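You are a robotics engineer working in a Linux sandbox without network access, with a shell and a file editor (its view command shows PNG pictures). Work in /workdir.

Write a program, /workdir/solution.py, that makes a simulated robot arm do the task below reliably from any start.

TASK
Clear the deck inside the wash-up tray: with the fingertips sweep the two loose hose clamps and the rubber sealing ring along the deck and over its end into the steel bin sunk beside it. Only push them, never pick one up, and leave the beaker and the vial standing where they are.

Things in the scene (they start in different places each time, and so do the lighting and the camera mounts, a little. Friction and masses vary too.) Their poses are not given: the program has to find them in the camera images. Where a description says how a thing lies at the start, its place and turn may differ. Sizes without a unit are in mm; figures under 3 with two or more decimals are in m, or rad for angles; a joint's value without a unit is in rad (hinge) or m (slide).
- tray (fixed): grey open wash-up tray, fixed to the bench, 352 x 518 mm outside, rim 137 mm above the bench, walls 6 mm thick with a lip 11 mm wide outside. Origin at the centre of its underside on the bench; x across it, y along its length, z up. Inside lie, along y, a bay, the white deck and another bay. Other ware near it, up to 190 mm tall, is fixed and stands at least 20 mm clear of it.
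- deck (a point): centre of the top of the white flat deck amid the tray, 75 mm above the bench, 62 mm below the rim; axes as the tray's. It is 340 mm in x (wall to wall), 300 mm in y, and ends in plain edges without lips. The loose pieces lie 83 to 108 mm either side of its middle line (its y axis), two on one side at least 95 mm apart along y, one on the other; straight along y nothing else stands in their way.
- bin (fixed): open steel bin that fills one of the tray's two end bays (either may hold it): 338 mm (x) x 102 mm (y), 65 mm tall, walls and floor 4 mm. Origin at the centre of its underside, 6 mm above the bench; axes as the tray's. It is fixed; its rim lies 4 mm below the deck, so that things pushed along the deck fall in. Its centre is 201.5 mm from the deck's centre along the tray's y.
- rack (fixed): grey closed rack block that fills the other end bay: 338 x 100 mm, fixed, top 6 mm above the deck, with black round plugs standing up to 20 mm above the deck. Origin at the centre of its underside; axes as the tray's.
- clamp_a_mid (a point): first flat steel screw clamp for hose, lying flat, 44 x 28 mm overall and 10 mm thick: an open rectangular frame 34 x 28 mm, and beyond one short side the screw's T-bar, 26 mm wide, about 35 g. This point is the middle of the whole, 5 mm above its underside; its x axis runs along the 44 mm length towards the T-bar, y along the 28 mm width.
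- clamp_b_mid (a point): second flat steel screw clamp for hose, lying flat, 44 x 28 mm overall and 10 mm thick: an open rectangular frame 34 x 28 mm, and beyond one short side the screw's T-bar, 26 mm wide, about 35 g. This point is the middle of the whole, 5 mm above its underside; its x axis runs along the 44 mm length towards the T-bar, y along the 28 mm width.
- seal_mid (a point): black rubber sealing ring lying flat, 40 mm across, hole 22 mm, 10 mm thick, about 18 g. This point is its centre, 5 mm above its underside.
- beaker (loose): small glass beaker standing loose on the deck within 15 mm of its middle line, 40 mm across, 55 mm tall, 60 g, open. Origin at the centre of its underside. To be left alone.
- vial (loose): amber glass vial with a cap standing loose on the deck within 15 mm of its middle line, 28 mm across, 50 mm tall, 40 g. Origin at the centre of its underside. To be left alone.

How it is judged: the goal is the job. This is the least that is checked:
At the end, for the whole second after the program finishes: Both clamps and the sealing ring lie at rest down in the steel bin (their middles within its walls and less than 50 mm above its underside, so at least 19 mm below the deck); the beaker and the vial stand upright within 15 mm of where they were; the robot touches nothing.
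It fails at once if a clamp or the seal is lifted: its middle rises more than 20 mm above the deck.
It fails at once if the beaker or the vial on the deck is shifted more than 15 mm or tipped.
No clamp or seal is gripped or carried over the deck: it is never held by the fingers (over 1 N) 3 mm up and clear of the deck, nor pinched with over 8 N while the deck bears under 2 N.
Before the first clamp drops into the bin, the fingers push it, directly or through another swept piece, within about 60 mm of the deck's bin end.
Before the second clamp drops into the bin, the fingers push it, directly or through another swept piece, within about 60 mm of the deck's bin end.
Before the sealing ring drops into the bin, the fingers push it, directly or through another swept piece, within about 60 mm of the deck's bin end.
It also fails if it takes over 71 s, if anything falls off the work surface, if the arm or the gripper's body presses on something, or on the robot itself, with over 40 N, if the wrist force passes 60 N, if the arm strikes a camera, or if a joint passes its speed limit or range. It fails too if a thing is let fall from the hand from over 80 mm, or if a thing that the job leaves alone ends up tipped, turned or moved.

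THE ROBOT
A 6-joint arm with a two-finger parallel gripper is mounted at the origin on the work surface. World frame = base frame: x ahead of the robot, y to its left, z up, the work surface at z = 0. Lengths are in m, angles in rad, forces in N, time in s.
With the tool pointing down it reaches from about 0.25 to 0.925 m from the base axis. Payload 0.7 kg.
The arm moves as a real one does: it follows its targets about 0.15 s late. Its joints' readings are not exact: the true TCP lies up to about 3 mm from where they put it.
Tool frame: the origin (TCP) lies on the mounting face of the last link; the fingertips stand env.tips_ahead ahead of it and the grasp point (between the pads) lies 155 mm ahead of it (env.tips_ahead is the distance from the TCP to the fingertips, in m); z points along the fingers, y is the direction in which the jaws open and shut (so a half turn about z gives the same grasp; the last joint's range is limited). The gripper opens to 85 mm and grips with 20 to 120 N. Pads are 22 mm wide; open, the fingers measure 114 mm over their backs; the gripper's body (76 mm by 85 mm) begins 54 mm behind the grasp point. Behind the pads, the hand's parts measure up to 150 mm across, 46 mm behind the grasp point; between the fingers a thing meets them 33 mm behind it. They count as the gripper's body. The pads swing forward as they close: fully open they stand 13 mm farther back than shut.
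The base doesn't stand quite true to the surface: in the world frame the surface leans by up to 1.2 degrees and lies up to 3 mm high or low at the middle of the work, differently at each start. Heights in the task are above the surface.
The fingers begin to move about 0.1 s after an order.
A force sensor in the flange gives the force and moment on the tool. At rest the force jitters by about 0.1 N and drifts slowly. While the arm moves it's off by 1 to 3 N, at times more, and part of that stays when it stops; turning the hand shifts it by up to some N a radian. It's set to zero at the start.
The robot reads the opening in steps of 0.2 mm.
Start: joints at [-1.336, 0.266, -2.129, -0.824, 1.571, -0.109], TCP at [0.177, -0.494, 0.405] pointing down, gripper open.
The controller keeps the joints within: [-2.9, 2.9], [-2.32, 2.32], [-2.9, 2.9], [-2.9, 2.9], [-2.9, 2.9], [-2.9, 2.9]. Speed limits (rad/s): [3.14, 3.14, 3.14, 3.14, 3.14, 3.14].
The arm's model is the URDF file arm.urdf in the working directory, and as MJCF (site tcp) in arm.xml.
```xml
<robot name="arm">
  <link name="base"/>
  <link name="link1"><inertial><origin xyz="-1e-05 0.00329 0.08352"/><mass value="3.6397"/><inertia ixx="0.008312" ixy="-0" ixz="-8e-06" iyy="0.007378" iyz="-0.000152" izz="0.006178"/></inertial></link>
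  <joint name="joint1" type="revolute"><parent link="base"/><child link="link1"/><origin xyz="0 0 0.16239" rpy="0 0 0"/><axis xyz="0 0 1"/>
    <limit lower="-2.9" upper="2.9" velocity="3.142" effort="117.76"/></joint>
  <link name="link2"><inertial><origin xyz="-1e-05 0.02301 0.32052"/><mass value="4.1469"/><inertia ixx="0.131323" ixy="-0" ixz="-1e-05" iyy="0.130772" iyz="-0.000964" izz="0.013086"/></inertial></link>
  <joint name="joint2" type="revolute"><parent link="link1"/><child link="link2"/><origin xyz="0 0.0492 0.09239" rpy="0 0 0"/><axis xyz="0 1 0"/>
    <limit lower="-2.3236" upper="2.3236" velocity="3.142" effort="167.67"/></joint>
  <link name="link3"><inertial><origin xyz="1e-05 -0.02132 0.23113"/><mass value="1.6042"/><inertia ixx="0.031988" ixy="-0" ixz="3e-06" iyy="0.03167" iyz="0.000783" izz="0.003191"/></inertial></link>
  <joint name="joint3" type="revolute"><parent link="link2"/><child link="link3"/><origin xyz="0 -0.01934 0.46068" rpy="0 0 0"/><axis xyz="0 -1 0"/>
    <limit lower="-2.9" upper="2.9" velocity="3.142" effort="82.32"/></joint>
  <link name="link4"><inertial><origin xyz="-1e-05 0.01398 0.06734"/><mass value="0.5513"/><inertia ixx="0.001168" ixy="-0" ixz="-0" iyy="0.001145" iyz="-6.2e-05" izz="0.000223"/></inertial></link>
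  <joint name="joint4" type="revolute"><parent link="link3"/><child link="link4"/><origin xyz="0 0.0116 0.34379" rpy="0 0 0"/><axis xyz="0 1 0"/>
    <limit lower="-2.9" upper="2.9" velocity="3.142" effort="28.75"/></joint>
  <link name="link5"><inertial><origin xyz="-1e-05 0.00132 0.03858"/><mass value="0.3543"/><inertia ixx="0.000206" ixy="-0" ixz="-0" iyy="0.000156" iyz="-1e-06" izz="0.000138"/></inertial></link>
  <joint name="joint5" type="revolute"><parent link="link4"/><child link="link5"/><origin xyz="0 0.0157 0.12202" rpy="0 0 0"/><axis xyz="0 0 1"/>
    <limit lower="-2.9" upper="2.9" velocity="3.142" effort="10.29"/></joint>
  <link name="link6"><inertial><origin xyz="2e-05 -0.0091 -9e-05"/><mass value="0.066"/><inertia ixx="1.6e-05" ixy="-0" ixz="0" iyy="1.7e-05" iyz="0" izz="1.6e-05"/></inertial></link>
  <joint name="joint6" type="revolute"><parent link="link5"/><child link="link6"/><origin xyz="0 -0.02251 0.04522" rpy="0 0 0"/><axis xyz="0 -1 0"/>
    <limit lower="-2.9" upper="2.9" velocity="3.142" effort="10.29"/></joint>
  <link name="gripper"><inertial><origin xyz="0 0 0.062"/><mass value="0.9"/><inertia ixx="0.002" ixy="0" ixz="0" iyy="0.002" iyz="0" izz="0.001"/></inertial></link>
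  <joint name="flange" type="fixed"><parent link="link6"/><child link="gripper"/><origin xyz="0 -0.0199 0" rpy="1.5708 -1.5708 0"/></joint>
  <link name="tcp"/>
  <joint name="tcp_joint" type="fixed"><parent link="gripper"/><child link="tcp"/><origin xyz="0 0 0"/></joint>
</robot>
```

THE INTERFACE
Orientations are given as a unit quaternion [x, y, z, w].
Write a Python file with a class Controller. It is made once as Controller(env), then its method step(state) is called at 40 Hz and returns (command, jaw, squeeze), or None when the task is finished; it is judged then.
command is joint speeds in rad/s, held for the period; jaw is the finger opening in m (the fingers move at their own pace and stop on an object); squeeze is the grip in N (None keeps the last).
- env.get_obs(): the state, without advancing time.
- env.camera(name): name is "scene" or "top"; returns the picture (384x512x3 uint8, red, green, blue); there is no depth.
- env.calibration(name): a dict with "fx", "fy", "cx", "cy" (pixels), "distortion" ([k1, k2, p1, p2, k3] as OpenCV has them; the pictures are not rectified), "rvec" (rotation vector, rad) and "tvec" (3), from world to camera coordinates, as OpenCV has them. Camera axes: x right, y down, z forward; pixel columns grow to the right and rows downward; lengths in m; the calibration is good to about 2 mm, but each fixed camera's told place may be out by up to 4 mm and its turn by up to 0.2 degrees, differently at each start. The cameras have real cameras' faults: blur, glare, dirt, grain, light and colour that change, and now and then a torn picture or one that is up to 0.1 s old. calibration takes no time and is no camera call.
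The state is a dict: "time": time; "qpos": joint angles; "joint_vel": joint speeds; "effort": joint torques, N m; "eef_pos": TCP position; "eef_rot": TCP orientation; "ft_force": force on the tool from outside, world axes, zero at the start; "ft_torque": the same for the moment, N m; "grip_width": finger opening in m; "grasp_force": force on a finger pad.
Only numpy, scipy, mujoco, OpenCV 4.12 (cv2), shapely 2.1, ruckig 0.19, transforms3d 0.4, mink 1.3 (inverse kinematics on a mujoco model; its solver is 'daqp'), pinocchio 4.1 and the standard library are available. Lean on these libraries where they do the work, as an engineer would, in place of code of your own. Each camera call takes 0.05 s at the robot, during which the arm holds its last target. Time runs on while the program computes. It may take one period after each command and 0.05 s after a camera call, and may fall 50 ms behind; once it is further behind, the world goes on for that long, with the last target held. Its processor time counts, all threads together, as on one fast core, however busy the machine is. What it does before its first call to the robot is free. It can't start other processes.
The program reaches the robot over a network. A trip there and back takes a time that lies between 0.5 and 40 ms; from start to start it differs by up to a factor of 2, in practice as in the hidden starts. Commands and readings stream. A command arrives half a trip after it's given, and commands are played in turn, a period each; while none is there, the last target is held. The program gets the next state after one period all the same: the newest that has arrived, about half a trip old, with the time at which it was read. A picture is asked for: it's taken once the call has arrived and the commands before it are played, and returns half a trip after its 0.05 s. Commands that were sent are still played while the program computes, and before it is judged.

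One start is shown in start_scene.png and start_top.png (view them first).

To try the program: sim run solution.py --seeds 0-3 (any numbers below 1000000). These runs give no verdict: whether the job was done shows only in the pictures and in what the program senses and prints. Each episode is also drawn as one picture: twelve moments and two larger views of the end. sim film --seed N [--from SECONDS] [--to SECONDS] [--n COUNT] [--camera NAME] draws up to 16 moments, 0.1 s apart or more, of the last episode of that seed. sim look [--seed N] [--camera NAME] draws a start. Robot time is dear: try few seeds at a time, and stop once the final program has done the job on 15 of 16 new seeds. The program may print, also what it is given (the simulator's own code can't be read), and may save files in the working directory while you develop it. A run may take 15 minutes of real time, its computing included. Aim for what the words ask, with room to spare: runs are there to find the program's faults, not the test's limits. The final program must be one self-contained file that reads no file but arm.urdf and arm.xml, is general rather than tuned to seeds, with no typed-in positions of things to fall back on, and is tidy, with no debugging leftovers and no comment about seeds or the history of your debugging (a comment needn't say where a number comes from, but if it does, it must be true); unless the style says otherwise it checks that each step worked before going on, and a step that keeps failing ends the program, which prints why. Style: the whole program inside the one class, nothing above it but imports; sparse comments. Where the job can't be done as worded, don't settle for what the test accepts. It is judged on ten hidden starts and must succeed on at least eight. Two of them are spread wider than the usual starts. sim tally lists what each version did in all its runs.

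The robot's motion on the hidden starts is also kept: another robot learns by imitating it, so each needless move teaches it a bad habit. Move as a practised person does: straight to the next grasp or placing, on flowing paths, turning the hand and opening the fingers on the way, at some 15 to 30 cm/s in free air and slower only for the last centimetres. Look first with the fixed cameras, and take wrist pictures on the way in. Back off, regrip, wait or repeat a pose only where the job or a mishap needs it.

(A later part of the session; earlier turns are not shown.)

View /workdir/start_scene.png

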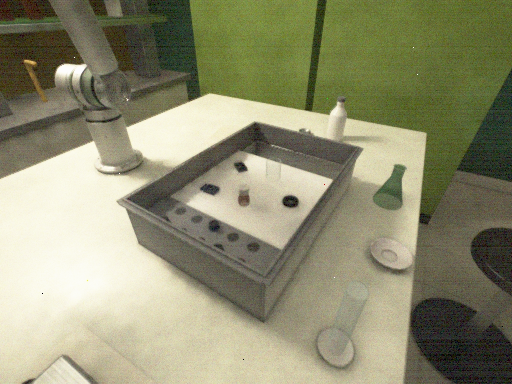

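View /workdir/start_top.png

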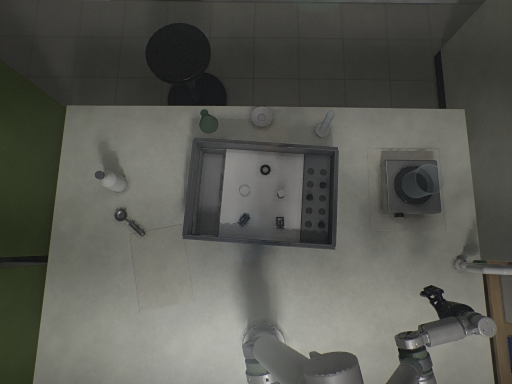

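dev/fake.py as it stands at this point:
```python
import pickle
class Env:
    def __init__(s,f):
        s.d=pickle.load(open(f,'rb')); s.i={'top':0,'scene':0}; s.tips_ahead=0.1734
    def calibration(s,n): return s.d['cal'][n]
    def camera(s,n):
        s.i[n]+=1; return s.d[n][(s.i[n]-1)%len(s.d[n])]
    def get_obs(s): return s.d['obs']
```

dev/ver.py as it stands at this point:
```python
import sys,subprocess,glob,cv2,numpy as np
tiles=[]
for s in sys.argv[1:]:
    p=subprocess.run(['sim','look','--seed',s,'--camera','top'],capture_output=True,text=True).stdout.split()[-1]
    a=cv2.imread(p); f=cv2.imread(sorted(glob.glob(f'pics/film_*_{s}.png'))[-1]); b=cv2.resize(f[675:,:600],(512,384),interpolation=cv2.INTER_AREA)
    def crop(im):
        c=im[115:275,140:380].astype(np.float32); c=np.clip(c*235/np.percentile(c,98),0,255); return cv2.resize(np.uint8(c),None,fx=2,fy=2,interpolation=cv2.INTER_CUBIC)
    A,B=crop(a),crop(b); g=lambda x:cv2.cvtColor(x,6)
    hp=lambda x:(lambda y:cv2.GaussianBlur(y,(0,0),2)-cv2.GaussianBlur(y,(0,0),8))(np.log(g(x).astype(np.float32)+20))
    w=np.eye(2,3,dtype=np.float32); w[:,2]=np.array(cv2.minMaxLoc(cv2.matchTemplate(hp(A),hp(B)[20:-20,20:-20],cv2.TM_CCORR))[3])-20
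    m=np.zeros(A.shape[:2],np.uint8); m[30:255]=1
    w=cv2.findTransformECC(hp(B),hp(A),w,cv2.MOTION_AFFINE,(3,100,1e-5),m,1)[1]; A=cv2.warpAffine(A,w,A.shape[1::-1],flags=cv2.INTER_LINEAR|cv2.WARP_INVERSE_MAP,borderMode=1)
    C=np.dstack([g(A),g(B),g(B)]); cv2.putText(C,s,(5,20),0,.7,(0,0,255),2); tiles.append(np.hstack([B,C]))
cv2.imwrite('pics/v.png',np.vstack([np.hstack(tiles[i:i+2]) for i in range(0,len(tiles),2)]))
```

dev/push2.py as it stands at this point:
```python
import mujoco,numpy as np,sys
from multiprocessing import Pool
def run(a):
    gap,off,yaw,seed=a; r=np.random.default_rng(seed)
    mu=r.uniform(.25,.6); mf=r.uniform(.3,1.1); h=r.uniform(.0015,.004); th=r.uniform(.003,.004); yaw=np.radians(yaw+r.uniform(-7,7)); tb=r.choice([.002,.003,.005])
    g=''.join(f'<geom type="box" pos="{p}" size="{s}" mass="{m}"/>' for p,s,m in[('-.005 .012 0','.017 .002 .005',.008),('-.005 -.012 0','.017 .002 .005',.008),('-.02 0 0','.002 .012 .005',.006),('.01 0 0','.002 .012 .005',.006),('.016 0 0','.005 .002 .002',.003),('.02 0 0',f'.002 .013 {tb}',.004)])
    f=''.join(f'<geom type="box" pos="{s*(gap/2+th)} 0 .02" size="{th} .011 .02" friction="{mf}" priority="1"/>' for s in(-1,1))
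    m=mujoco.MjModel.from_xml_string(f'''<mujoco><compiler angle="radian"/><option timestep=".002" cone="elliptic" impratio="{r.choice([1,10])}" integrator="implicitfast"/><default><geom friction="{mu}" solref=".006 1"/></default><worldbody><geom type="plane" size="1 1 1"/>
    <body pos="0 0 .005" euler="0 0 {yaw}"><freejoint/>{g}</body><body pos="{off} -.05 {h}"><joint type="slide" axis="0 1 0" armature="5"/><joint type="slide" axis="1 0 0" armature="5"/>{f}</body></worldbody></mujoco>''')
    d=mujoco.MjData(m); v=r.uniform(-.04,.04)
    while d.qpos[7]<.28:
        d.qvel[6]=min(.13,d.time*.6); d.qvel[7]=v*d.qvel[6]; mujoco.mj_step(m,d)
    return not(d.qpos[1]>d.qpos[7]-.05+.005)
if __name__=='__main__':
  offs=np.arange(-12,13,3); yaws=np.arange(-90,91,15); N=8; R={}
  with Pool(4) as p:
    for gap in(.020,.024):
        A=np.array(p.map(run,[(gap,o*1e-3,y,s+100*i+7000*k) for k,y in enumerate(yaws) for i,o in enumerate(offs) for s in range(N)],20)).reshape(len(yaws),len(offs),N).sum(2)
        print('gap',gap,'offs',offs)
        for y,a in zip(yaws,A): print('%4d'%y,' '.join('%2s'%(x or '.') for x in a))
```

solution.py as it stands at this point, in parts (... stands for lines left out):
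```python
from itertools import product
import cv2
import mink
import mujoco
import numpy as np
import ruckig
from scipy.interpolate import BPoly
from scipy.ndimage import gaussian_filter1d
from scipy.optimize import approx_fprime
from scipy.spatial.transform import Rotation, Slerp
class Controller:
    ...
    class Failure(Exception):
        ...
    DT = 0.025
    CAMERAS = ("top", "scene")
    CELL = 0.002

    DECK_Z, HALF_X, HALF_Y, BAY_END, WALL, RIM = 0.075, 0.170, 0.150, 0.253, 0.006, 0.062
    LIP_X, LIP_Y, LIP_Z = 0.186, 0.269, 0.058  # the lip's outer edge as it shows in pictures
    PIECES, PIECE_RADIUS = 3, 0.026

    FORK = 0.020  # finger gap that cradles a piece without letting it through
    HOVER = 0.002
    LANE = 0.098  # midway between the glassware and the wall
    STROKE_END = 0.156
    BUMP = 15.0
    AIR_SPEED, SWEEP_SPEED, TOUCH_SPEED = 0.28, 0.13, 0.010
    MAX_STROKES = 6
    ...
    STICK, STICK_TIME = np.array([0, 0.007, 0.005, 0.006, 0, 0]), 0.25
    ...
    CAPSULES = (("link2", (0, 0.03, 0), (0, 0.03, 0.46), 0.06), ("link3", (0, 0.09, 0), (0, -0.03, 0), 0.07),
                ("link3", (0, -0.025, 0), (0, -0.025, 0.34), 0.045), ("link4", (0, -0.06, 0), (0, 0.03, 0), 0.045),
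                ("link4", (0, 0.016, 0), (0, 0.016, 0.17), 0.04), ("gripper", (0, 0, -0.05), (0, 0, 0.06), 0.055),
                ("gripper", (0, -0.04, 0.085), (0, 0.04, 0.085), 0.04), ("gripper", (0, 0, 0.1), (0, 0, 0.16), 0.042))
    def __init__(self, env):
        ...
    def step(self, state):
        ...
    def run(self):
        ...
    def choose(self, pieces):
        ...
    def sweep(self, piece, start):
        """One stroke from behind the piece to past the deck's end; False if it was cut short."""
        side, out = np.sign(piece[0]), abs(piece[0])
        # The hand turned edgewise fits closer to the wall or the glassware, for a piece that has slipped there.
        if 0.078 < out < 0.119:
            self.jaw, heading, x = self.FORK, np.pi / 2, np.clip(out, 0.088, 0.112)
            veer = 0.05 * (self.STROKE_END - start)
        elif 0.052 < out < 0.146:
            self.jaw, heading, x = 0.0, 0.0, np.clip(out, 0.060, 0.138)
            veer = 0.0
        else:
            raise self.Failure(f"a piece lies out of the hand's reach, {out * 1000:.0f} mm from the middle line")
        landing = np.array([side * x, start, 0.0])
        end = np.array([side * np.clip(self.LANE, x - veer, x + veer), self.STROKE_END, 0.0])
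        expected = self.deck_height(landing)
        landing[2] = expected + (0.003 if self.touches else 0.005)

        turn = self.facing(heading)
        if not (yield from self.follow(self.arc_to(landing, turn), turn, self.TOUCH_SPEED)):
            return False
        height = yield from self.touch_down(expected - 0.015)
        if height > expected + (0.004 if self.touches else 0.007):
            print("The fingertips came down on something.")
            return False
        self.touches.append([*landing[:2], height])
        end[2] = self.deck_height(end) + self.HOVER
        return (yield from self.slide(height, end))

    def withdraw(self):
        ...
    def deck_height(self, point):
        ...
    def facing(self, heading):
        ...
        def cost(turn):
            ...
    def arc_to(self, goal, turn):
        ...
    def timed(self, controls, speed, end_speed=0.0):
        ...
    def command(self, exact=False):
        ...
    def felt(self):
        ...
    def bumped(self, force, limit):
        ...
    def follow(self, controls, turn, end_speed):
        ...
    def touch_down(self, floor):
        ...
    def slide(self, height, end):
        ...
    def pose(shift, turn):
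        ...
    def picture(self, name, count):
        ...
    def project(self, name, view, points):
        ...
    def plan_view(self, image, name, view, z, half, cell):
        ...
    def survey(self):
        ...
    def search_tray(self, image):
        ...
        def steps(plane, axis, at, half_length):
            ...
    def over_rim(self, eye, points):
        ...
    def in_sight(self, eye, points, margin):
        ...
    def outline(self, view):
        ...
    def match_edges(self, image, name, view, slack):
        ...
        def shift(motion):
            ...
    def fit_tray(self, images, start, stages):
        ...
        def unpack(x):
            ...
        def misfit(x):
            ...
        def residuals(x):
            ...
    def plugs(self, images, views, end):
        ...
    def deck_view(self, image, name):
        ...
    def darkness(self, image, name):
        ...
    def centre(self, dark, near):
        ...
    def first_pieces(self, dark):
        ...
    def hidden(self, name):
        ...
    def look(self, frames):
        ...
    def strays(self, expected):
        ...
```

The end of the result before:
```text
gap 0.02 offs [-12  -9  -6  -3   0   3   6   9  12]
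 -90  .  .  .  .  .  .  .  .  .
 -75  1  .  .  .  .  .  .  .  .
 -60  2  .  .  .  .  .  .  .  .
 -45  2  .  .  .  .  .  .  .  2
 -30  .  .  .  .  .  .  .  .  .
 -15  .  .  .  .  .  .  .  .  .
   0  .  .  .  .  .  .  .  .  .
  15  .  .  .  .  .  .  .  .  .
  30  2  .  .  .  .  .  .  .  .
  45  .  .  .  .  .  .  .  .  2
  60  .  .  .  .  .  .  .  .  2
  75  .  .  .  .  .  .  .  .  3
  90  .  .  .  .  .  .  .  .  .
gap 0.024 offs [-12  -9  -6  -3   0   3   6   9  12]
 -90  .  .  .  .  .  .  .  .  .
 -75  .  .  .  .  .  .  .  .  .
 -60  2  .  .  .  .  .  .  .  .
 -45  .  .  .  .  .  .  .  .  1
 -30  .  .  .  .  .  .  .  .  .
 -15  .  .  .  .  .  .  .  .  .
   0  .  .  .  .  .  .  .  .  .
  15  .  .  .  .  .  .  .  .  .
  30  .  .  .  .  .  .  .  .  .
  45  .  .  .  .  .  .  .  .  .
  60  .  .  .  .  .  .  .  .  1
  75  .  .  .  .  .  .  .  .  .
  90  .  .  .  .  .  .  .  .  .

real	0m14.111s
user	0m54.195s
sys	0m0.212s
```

```bash
cd /workdir; cat > dev/flm2.py <<'E'
import subprocess,sys; sys.path[:0]=['dev','.']
from solution import *; from fake import Env
out=[]
for s,a,dt in(('113',14.4,.15),('115',14.5,.2)):
    e=Env(f'data/r{s}.pkl'); c=Controller(e); c.state=e.d['obs']; c.survey(); L=np.array(e.d['log']); t=[]
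    for k in range(5):
        t0=a+2*k*dt
        p=subprocess.run(f'sim film --seed {s} --from {t0:.2f} --to {t0+dt:.2f} --n 2 --camera scene'.split(),capture_output=True,text=True).stdout.split()[-1]
        im=cv2.imread(p)
        for j in range(2):
            f=im[:,600*j:600*j+600]; tip=np.array([np.interp(t0+j*dt,L[:,0],L[:,i]) for i in(4,5)])
            K=c.lens['scene'].copy(); c.lens['scene']=np.array([[K[0,0]*600/512,0,299.5],[0,K[0,0]*600/512,224.5],[0,0,1]])
            v=c.plan_view(f,'scene',c.views['scene']@c.pose([tip[0],tip[1]+.02,0],[0,0,0]),.005,(.06,.06),1/3000); c.lens['scene']=K
            v=np.uint8(np.clip((v/np.percentile(v,95))**.6*250,0,255))
            for sx in(-1,1): cv2.rectangle(v,(180+sx*30,120-33),(180+sx*52,120+33),(0,0,255),1)
            v[:14,:110]=f[:14,:110]; t.append(v)
    out+=[np.hstack(t[:5]),np.hstack(t[5:])]
cv2.imwrite('pics/v.png',np.vstack(out))
E
python dev/flm2.py
```

View /workdir/pics/v.png

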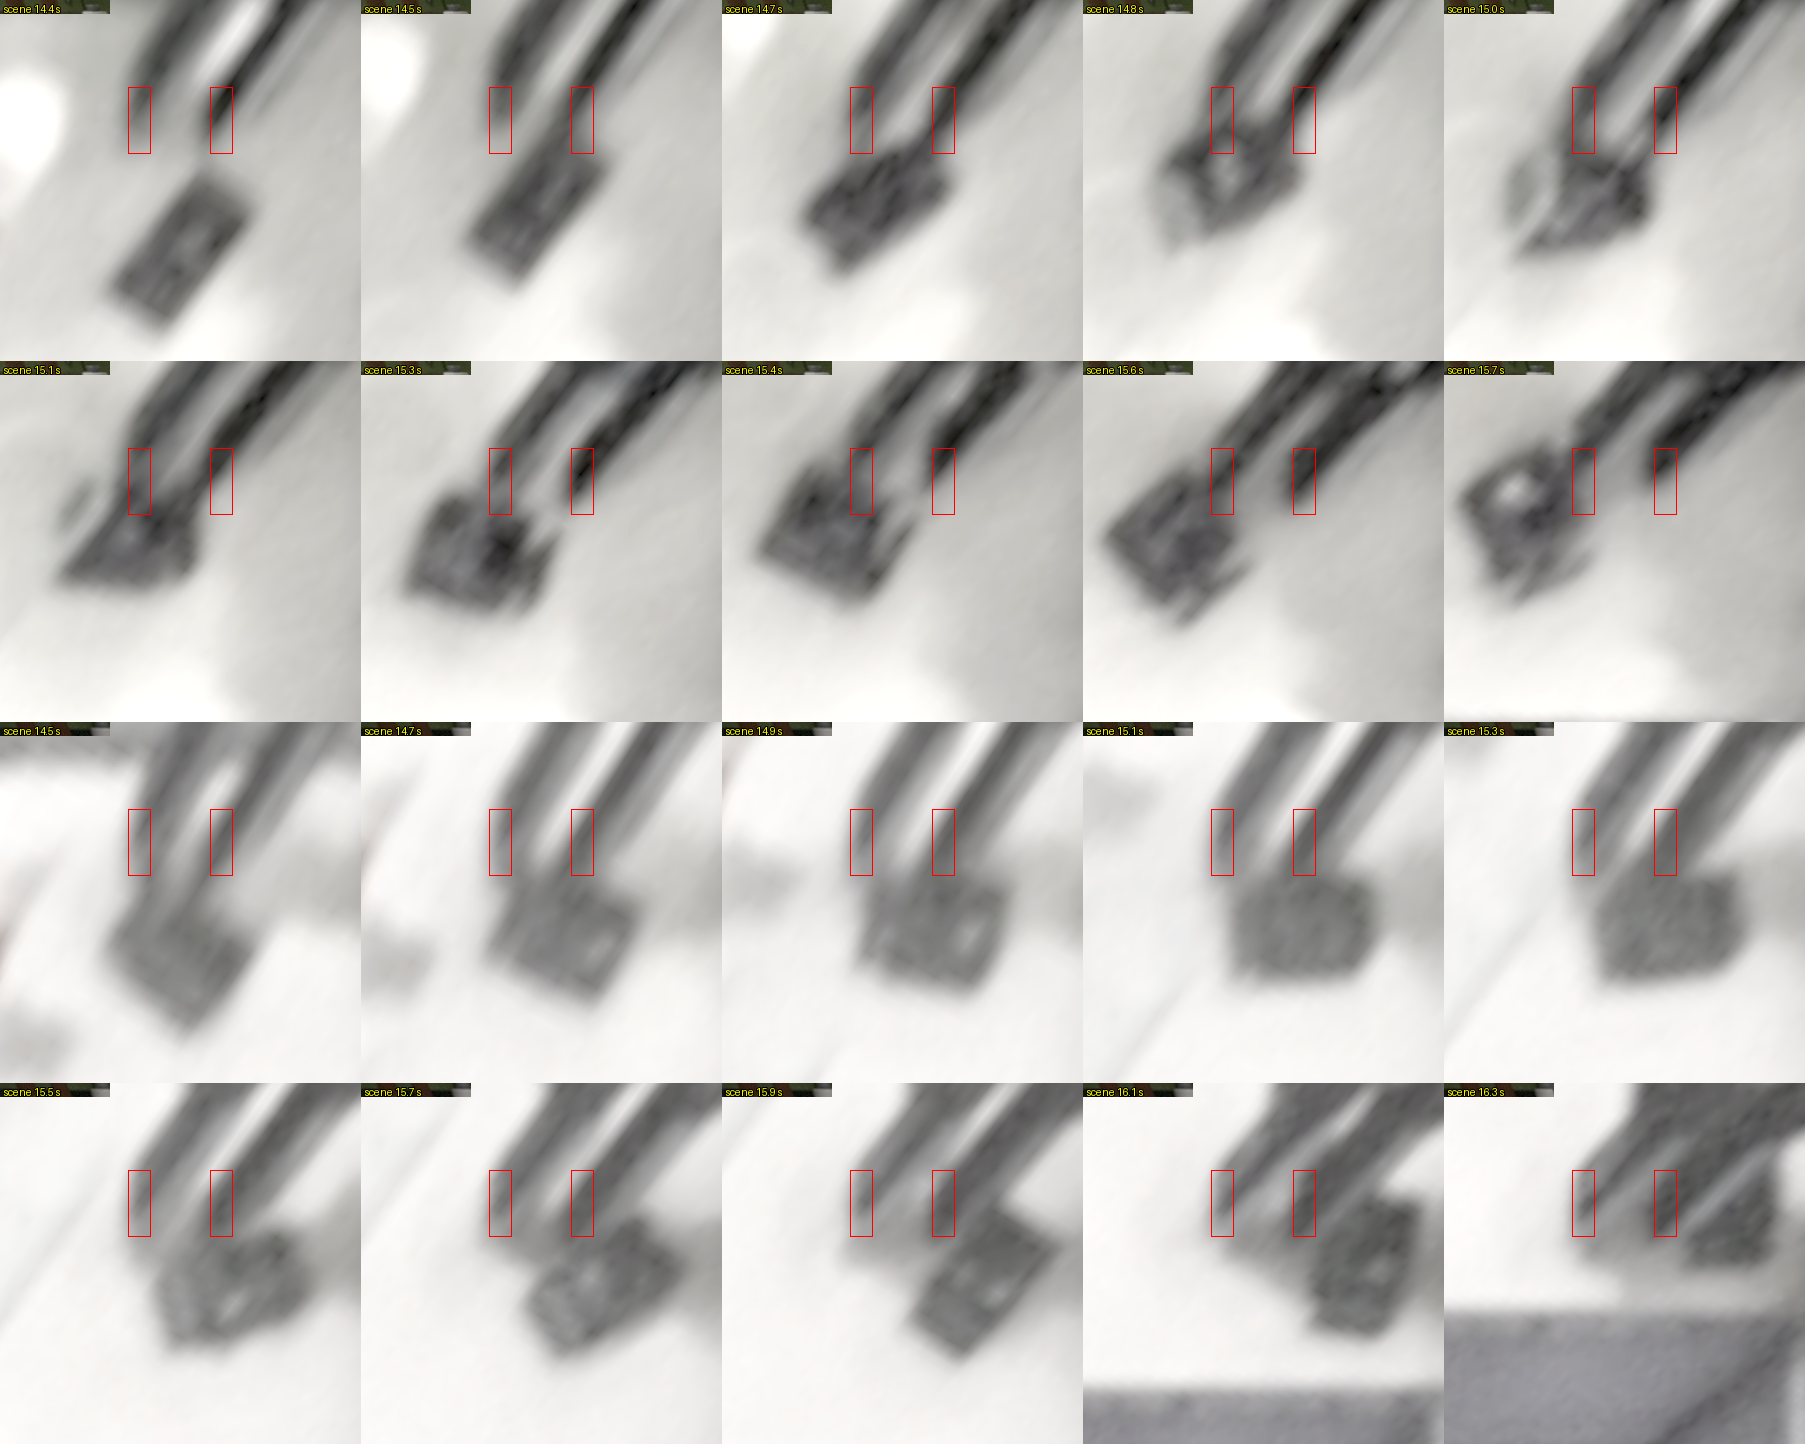

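```bash
cd /workdir; python - <<'E'
s=open('dev/push2.py').read()
s=s.replace("'.002 .012 .005',.006),('.01 0 0','.002 .012 .005',.006)","'.002 .012 .005',.008),('.01 0 0','.002 .012 .005',.006)").replace("'.005 .002 .002',.003","'.005 .002 .002',.001").replace("{tb}',.004","{tb}',.002").replace("th=r.uniform(.003,.004)","th=r.uniform(.0028,.0036)")
s=s.replace('<geom type="plane" size="1 1 1"/>','<geom type="box" size=".2 .2 .03" pos="0 .02 -.03"/>').replace("d.qpos[7]<.28","d.qpos[7]<.276")
s=s.replace("    return not(d.qpos[1]>d.qpos[7]-.05+.005)","    for _ in range(200): d.qvel[6:8]=0; mujoco.mj_step(m,d)\n    return 0 if d.qpos[2]<-.05 else 1 if d.qpos[1]<.215 else 100")
s=s.replace("yaws=np.arange(-90,91,15); N=8","yaws=np.arange(-90,91,10); N=10").replace("(.020,.024)","(.020,.0239)").replace("'%2s'","'%3s'")
open('dev/push2.py','w').write(s)
E
python dev/push2.py
```

```text
gap 0.02 offs [-12  -9  -6  -3   0   3   6   9  12]
 -90   .   .   .   .   .   .   .   .   .
 -80   .   . 100   1   .   .   .   .   .
 -70   4   . 101 101   .   .   .   .   .
 -60   1   2 102 203   3   1   .   .   5
 -50   .   . 103 103   8   3 102   1   6
 -40   .   .   .   1   8   5   3 103  10
 -30   .   .   .   .   .   4   4 107   8
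 -20   .   .   .   .   .   .   4   6   9
 -10   .   .   .   .   .   .   .   4   8
   0   .   .   .   .   .   .   .   2   6
  10   .   .   .   .   .   .   .   .   2
  20   .   .   .   .   .   .   .   .   7
  30   .   .   .   .   .   .   .   .   5
  40   .   .   .   .   .   .   .   2   8
  50   .   .   .   .   .   .   .   1   7
  60   .   .   .   .   .   .   .   1   8
  70   .   .   .   .   .   .   .   .   6
  80   .   .   .   .   .   .   .   .   1
  90   .   .   .   .   .   .   .   .   .
gap 0.0239 offs [-12  -9  -6  -3   0   3   6   9  12]
 -90   .   .   .   .   .   .   .   .   .
 -80   .   .   .   .   .   .   .   .   .
 -70   .   .   .   .   .   .   .   .   .
 -60   .   .   .   .   .   .   .   .   .
 -50   .   .   .   .   .   .   .   .   3
 -40   .   .   .   .   .   .   .   .   2
 -30   .   . 100   .   .   .   .   .   6
 -20   .   .   .   .   .   .   .   . 107
 -10   .   .   .   .   .   .   .   .   3
   0   .   .   .   .   .   .   .   .   .
  10   .   .   .   .   .   .   .   .   .
  20   .   .   .   .   .   .   .   .   2
  30   .   .   .   .   .   .   .   .   2
  40   .   .   .   .   .   .   .   .   2
  50   .   .   .   .   .   .   .   .   3
  60   .   .   .   .   .   .   .   .   5
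  70   .   .   .   .   .   .   .   .   1
  80   .   .   .   .   .   .   .   .   .
  90   .   .   .   .   .   .   .   .   .
```

```bash
cd /workdir; cat > dev/push3.py <<'E'
import sys; sys.path.insert(0,'dev')
src=open('dev/push2.py').read().split("if __name__")[0].replace("return 0 if d.qpos[2]<-.05 else 1 if d.qpos[1]<.215 else 100","return None if d.qpos[2]<-.05 else (round(off*1e3),round(np.degrees(yaw)),float(tb),round(mf,1),((d.qpos[:3]-[off+d.qpos[8],d.qpos[7]-.05,0])*1e3).round().tolist())")
exec(src)
if __name__=='__main__':
  print(run((.0239,-.006,-30,200+42000)))
  r=np.random.default_rng(1); J=[(r.normal(0,.004),r.uniform(-180,180),i) for i in range(3000)]
  with Pool(4) as p:
    for gap in(.020,.0229,.0239,.0249):
        R=[x for x in p.map(run,[(gap,*j) for j in J],20) if x]; H=[x for x in R if x[4][1]>-8 and abs(x[4][0])<25]
        print(gap,'not in bin',len(R),'at fingers',len(H),H[:6])
E
python dev/push3.py
```

```text
None
0.02 not in bin 252 at fingers 0 []
0.0229 not in bin 7 at fingers 0 []
0.0239 not in bin 5 at fingers 1 [(-2, -10, 0.002, 1.0, [2.0, 16.0, -10.0])]
0.0249 not in bin 4 at fingers 2 [(-1, -11, 0.003, 1.1, [11.0, 12.0, -16.0]), (-2, -10, 0.002, 1.0, [3.0, 15.0, -12.0])]
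```

```bash
cd /workdir; sed -i 's/FORK = 0.020  # finger gap that cradles a piece without letting it through/FORK = 0.023  # finger gap: wide enough to cradle a swinging clamp, too narrow for its T-bar/; s/np.clip(out, 0.088, 0.112)/np.clip(out, 0.0895, 0.110)/' solution.py; grep -n "FORK" solution.py; sim run solution.py --seeds 113 | grep -v drawn; sim run solution.py --seeds 115 | grep -v drawn
```

```text
31:    FORK = 0.023  # finger gap: wide enough to cradle a swinging clamp, too narrow for its T-bar
64:        self.jaw = self.FORK
123:            self.jaw, heading, x = self.FORK, np.pi / 2, np.clip(out, 0.0895, 0.110)
seed 113: ran (19.48 s, 0.23 s of it while the program computed)
  peaks (forces smoothed over 0.04 s; joint_speed as a share of its limit): {'wrist_N': 17.35, 'joint_speed': 0.34}
  printed:
    The deck is clear.
1 run
seed 115: ran (19.71 s, 0.17 s of it while the program computed)
  peaks (forces smoothed over 0.04 s; joint_speed as a share of its limit): {'wrist_N': 16.76, 'joint_speed': 0.33}
  printed:
    The deck is clear.
1 run
```

```bash
cd /workdir; sim run solution.py --seeds 200-207 | grep -v -e drawn -e printed | paste - - - | sed 's/peaks.*limit)//'; python dev/ver.py 200 201 202 203 204 205 206 207
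```

View /workdir/pics/v.png

```text
seed 200: ran (18.67 s, 0.24 s of it while the program computed)	  : {'wrist_N': 17.28, 'joint_speed': 0.3}	    The deck is clear.
seed 201: ran (18.95 s, 0.23 s of it while the program computed)	  : {'wrist_N': 21.98, 'joint_speed': 0.34}	    The deck is clear.
seed 202: ran (19.69 s, 0.23 s of it while the program computed)	  : {'wrist_N': 19.37, 'joint_speed': 0.28}	    The deck is clear.
seed 203: ran (18.95 s, 0.25 s of it while the program computed)	  : {'wrist_N': 16.11, 'joint_speed': 0.3}	    The deck is clear.
seed 204: ran (18.68 s, 0.22 s of it while the program computed)	  : {'wrist_N': 15.65, 'joint_speed': 0.32}	    The deck is clear.
seed 205: ran (19.01 s, 0.21 s of it while the program computed)	  : {'wrist_N': 17.93, 'joint_speed': 0.29}	    The deck is clear.
seed 206: ran (18.81 s, 0.19 s of it while the program computed)	  : {'wrist_N': 19.01, 'joint_speed': 0.28}	    The deck is clear.
seed 207: ran (19.22 s, 0.21 s of it while the program computed)	  : {'wrist_N': 16.87, 'joint_speed': 0.27}	    The deck is clear.
8 run
```

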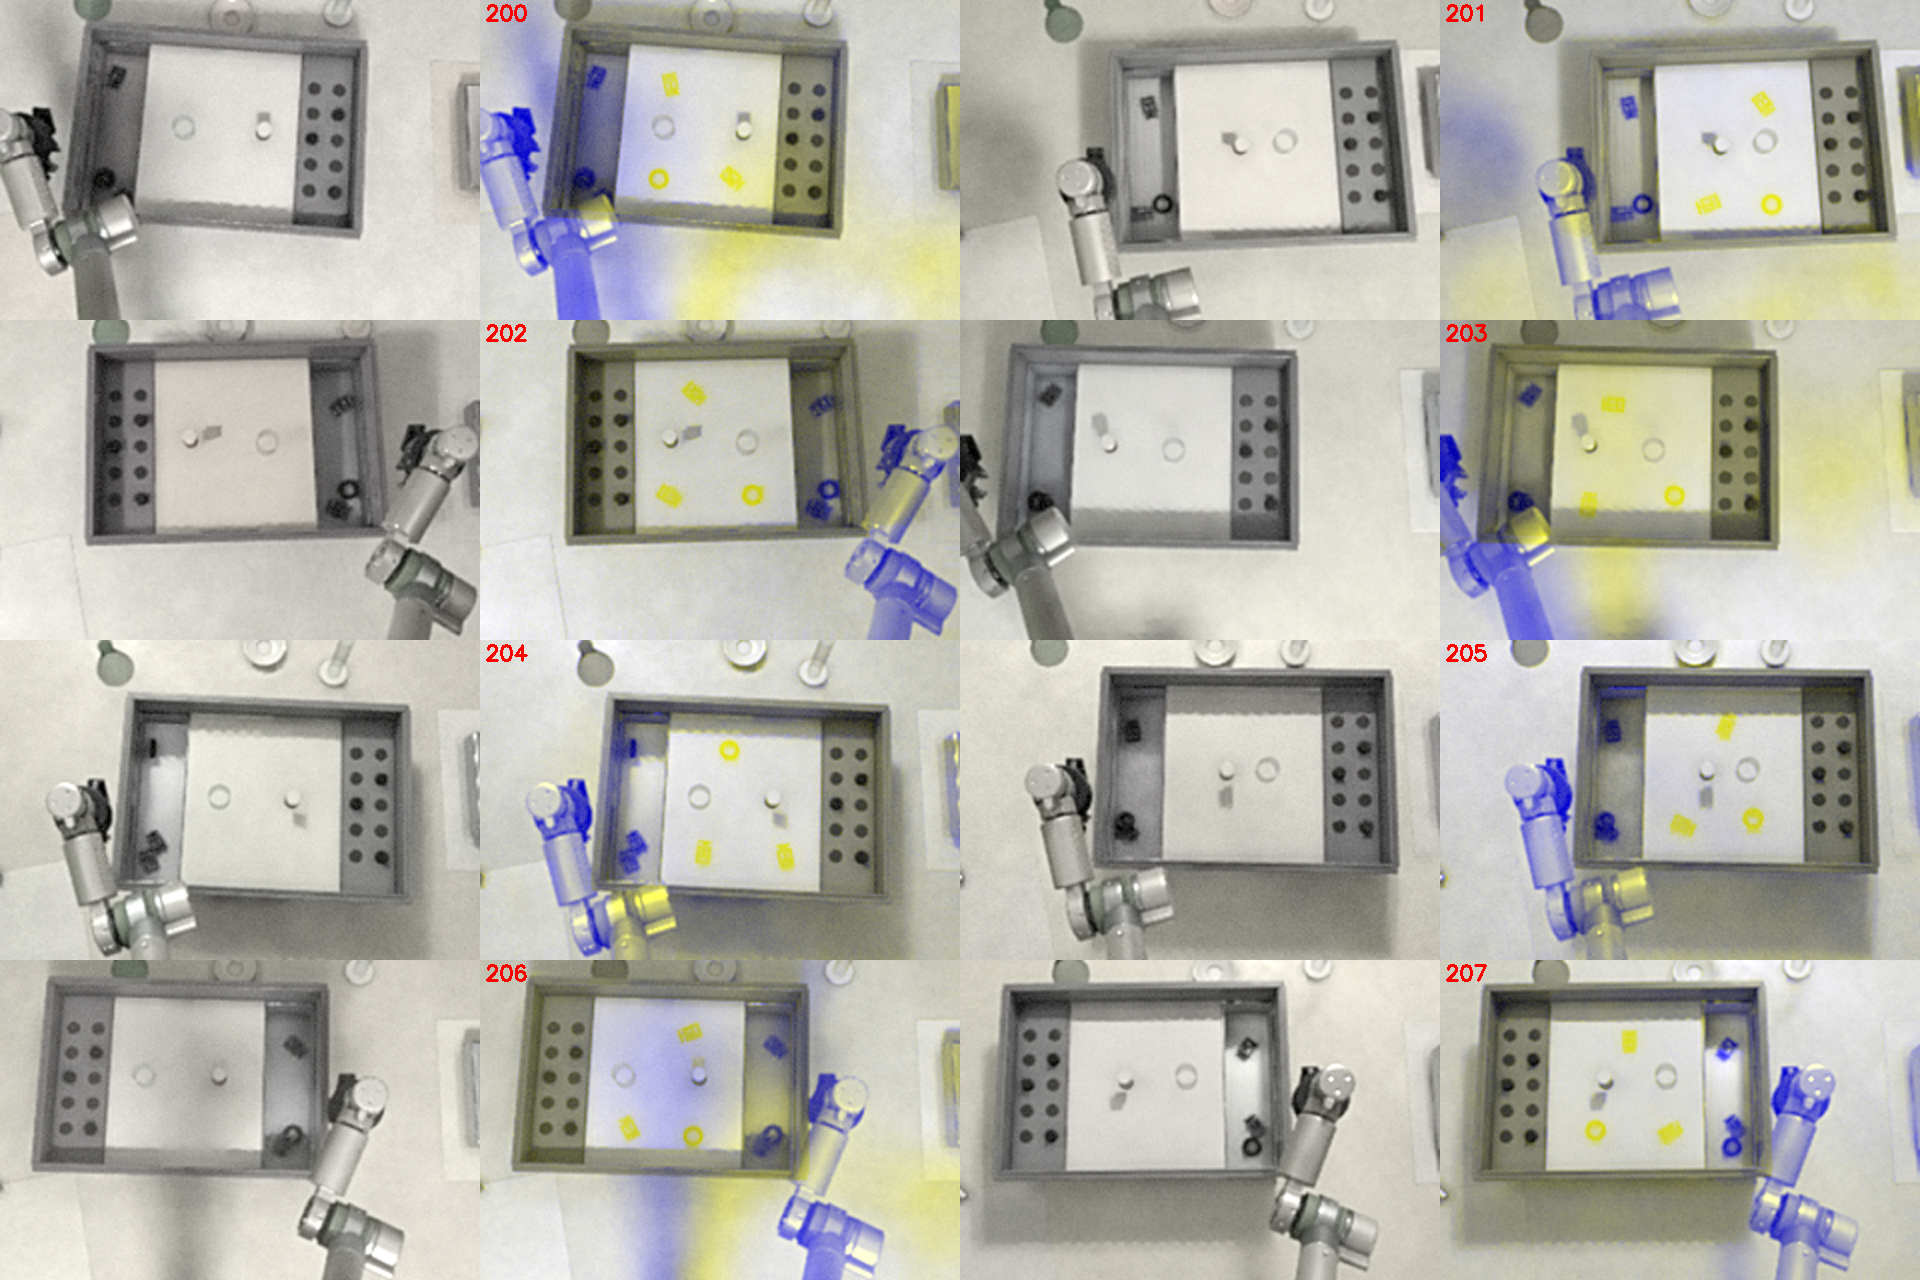

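```bash
cd /workdir; python - <<'E'
import subprocess,cv2,numpy as np
t=[]
for a,b in((9.5,12),(15,17.2),(17.6,18.6)):
    p=subprocess.run(f'sim film --seed 204 --from {a} --to {b} --n 2 --camera top'.split(),capture_output=True,text=True).stdout.split()[-1]; im=cv2.imread(p)
    for j in(0,600):
        v=cv2.resize(im[160:260,j+225:j+285],None,fx=5,fy=5,interpolation=2); v[:14,:110]=im[:14,j:j+110]; t.append(v)
cv2.imwrite('pics/w.png',np.hstack(t))
E
sim run solution.py --seeds 208-215 | grep -v -e drawn -e printed | paste - - - | sed 's/peaks.*limit)//'; python dev/ver.py 208 209 210 211 212 213 214 215
```

View /workdir/pics/w.png

View /workdir/pics/v.png

```text
seed 208: ran (19.28 s, 0.2 s of it while the program computed)	  : {'wrist_N': 17.53, 'joint_speed': 0.29}	    The deck is clear.
seed 209: ran (18.63 s, 0.2 s of it while the program computed)	  : {'wrist_N': 16.65, 'joint_speed': 0.27}	    The deck is clear.
seed 210: ran (18.82 s, 0.22 s of it while the program computed)	  : {'wrist_N': 22.16, 'joint_speed': 0.35}	    The deck is clear.
seed 211: ran (18.23 s, 0.2 s of it while the program computed)	  : {'wrist_N': 17.8, 'joint_speed': 0.34}	    The deck is clear.
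seed 212: ran (20.9 s, 0.17 s of it while the program computed)	  : {'wrist_N': 18.81, 'joint_speed': 0.29}	    The deck is clear.
seed 213: ran (18.66 s, 0.17 s of it while the program computed)	  : {'wrist_N': 16.98, 'joint_speed': 0.34}	    The deck is clear.
seed 214: ran (19.73 s, 0.21 s of it while the program computed)	  : {'wrist_N': 18.11, 'joint_speed': 0.34}	    The deck is clear.
seed 215: ran (18.35 s, 0.22 s of it while the program computed)	  : {'wrist_N': 17.4, 'joint_speed': 0.3}	    The deck is clear.
8 run
```

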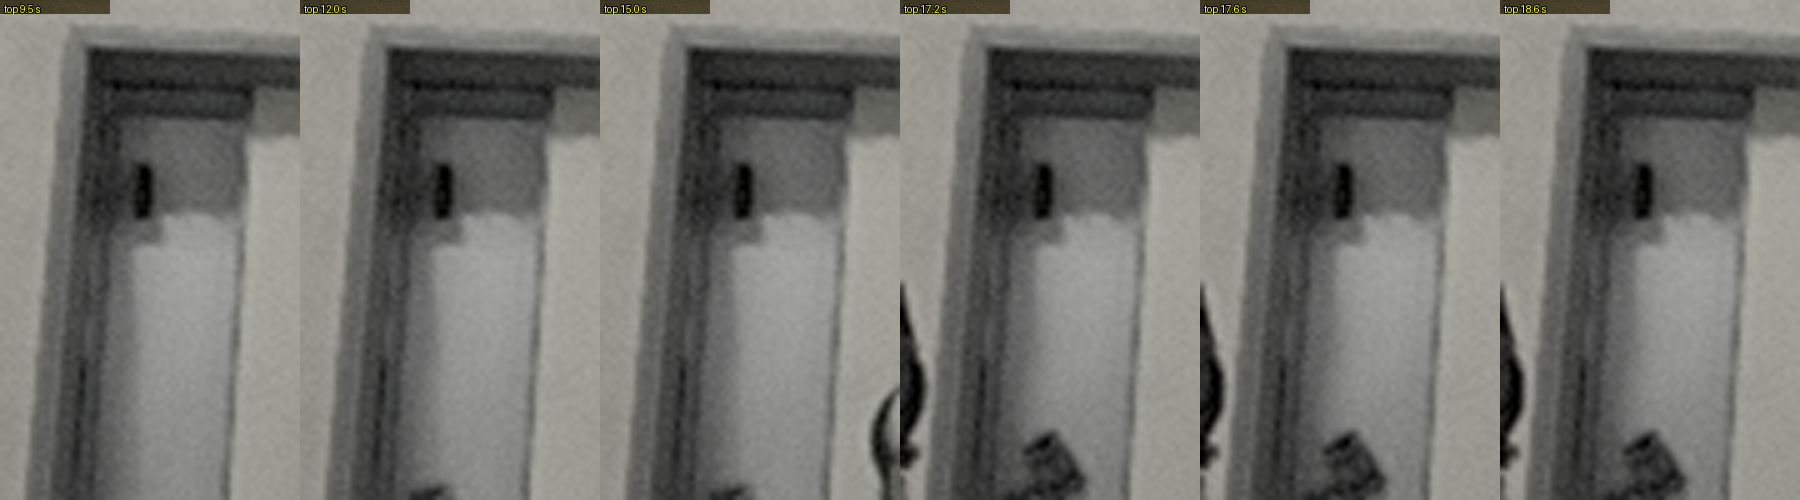

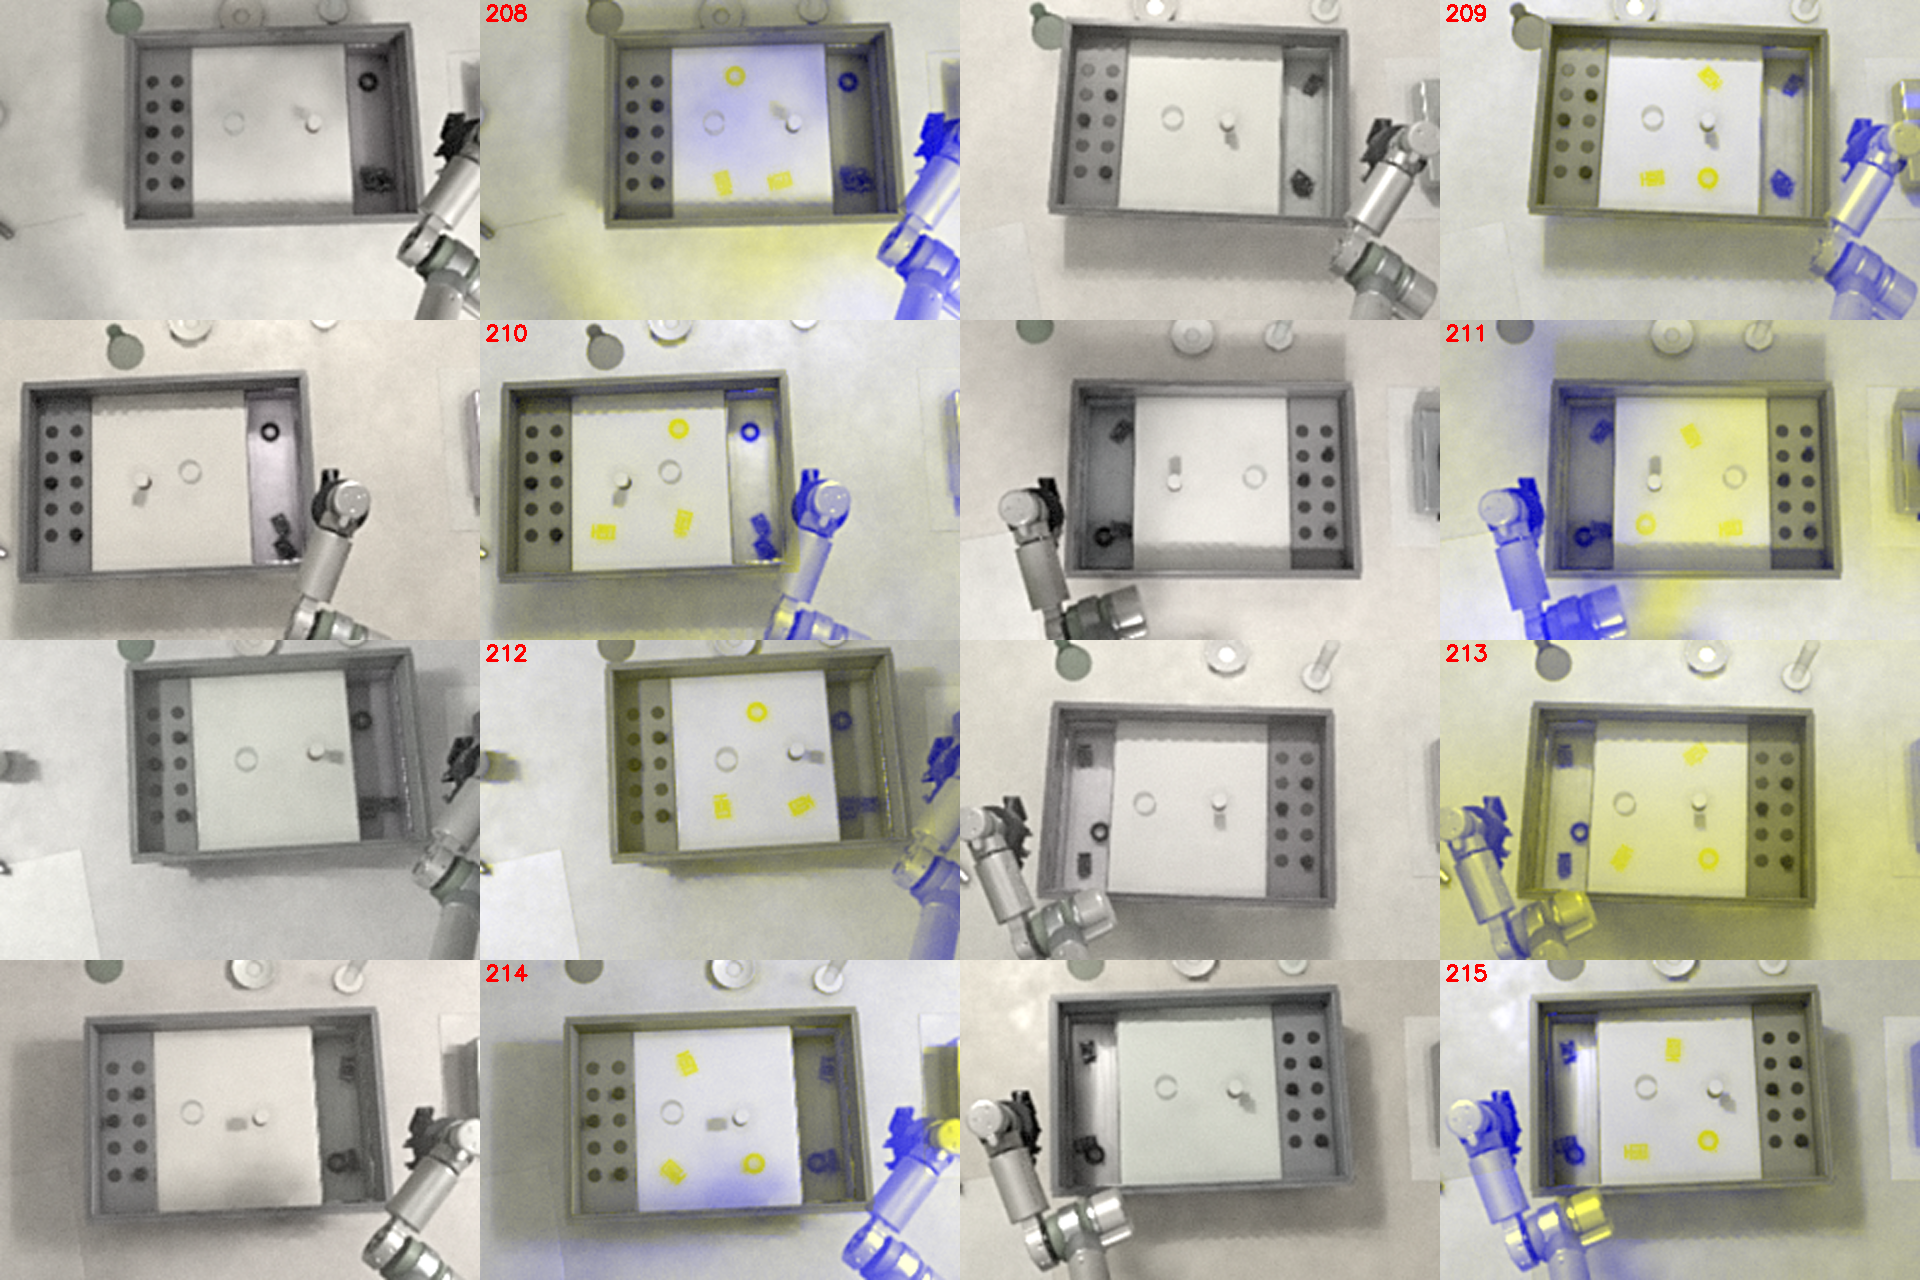

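```bash
cd /workdir; sim film --seed 212 --from 4.5 --to 12 --n 16 --camera scene; sim tally solution.py | tail -25; grep -n -i -E "seed|dbg|debug" solution.py
```

```text
picture: /workdir/pics/part_19_212.png
version 1, dev/probe.py: 4 runs, on seeds 0-3; peak wrist force 0 N, highest fall 0 mm, largest shift of a thing to be left alone 0 mm
version 2, dev/probe.py: 8 runs, on seeds 4-11; peak wrist force 0 N, highest fall 0 mm, largest shift of a thing to be left alone 0 mm
version 3, dev/logged.py: 1 runs, on seeds 0; peak wrist force 26 N, highest fall 28 mm, largest shift of a thing to be left alone 0 mm
version 4, dev/logged.py: 1 runs, on seeds 5; peak wrist force 24 N, highest fall 35 mm, largest shift of a thing to be left alone 0 mm
version 5, dev/logged.py: 2 runs, on seeds 0,5; peak wrist force 36 N, highest fall 35 mm, largest shift of a thing to be left alone 0 mm
version 6, dev/logged.py: 4 runs, on seeds 0-3; peak wrist force 16 N, highest fall 32 mm, largest shift of a thing to be left alone 0 mm
version 7, dev/logged.py: 2 runs, on seeds 9,11; peak wrist force 24 N, highest fall 25 mm, largest shift of a thing to be left alone 0 mm
version 8, dev/logged.py: 2 runs, on seeds 6,8; peak wrist force 19 N, highest fall 31 mm, largest shift of a thing to be left alone 0 mm
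version 9, dev/logged.py: 2 runs, on seeds 4,7; peak wrist force 24 N, highest fall 24 mm, largest shift of a thing to be left alone 0 mm
version 10, solution.py: 16 runs, on seeds 100-115; peak wrist force 20 N, highest fall 31 mm, largest shift of a thing to be left alone 0 mm
version 11, dev/logged.py: 2 runs, on seeds 113,115; peak wrist force 18 N, highest fall 26 mm, largest shift of a thing to be left alone 0 mm
version 12, solution.py as it stands: 18 runs, on seeds 113,115,200-215; peak wrist force 22 N, highest fall 30 mm, largest shift of a thing to be left alone 0 mm
```

View /workdir/pics/part_19_212.png

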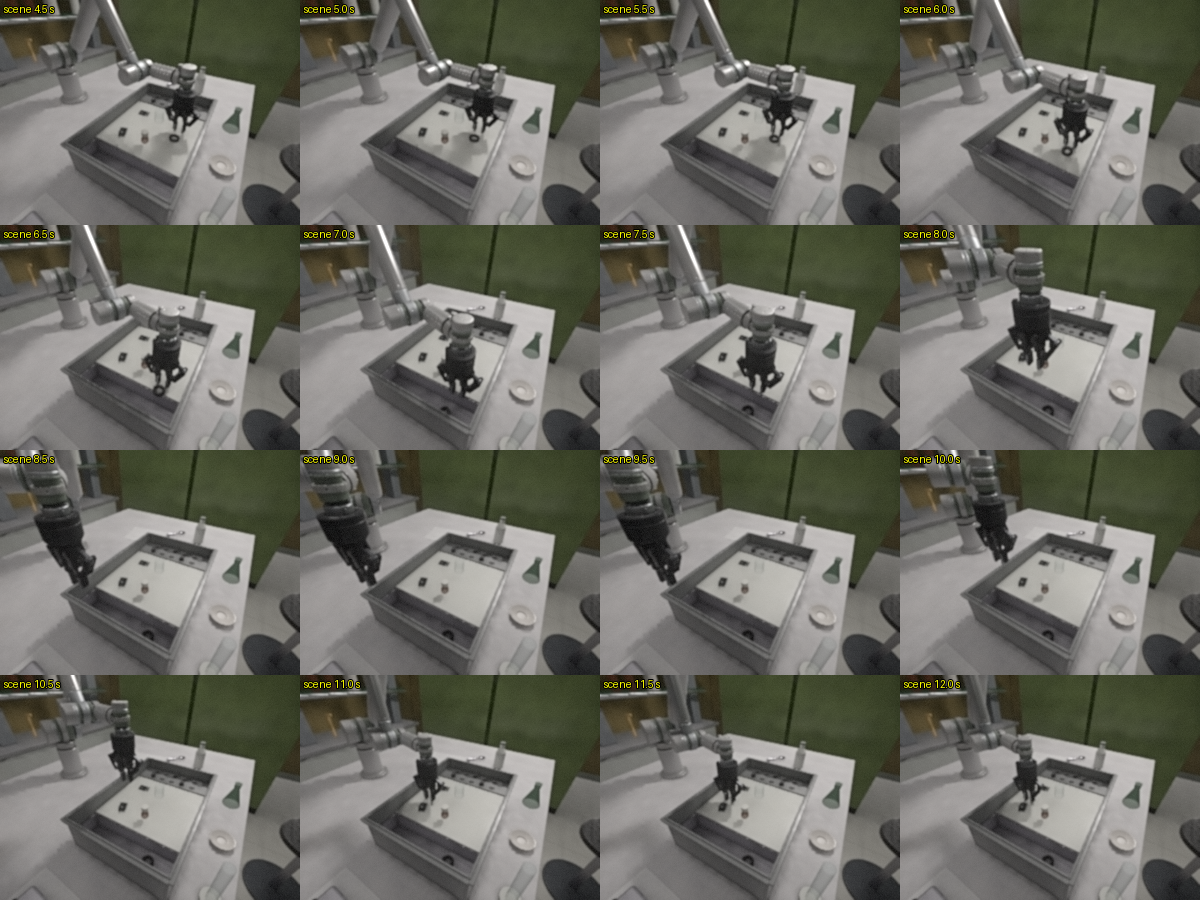

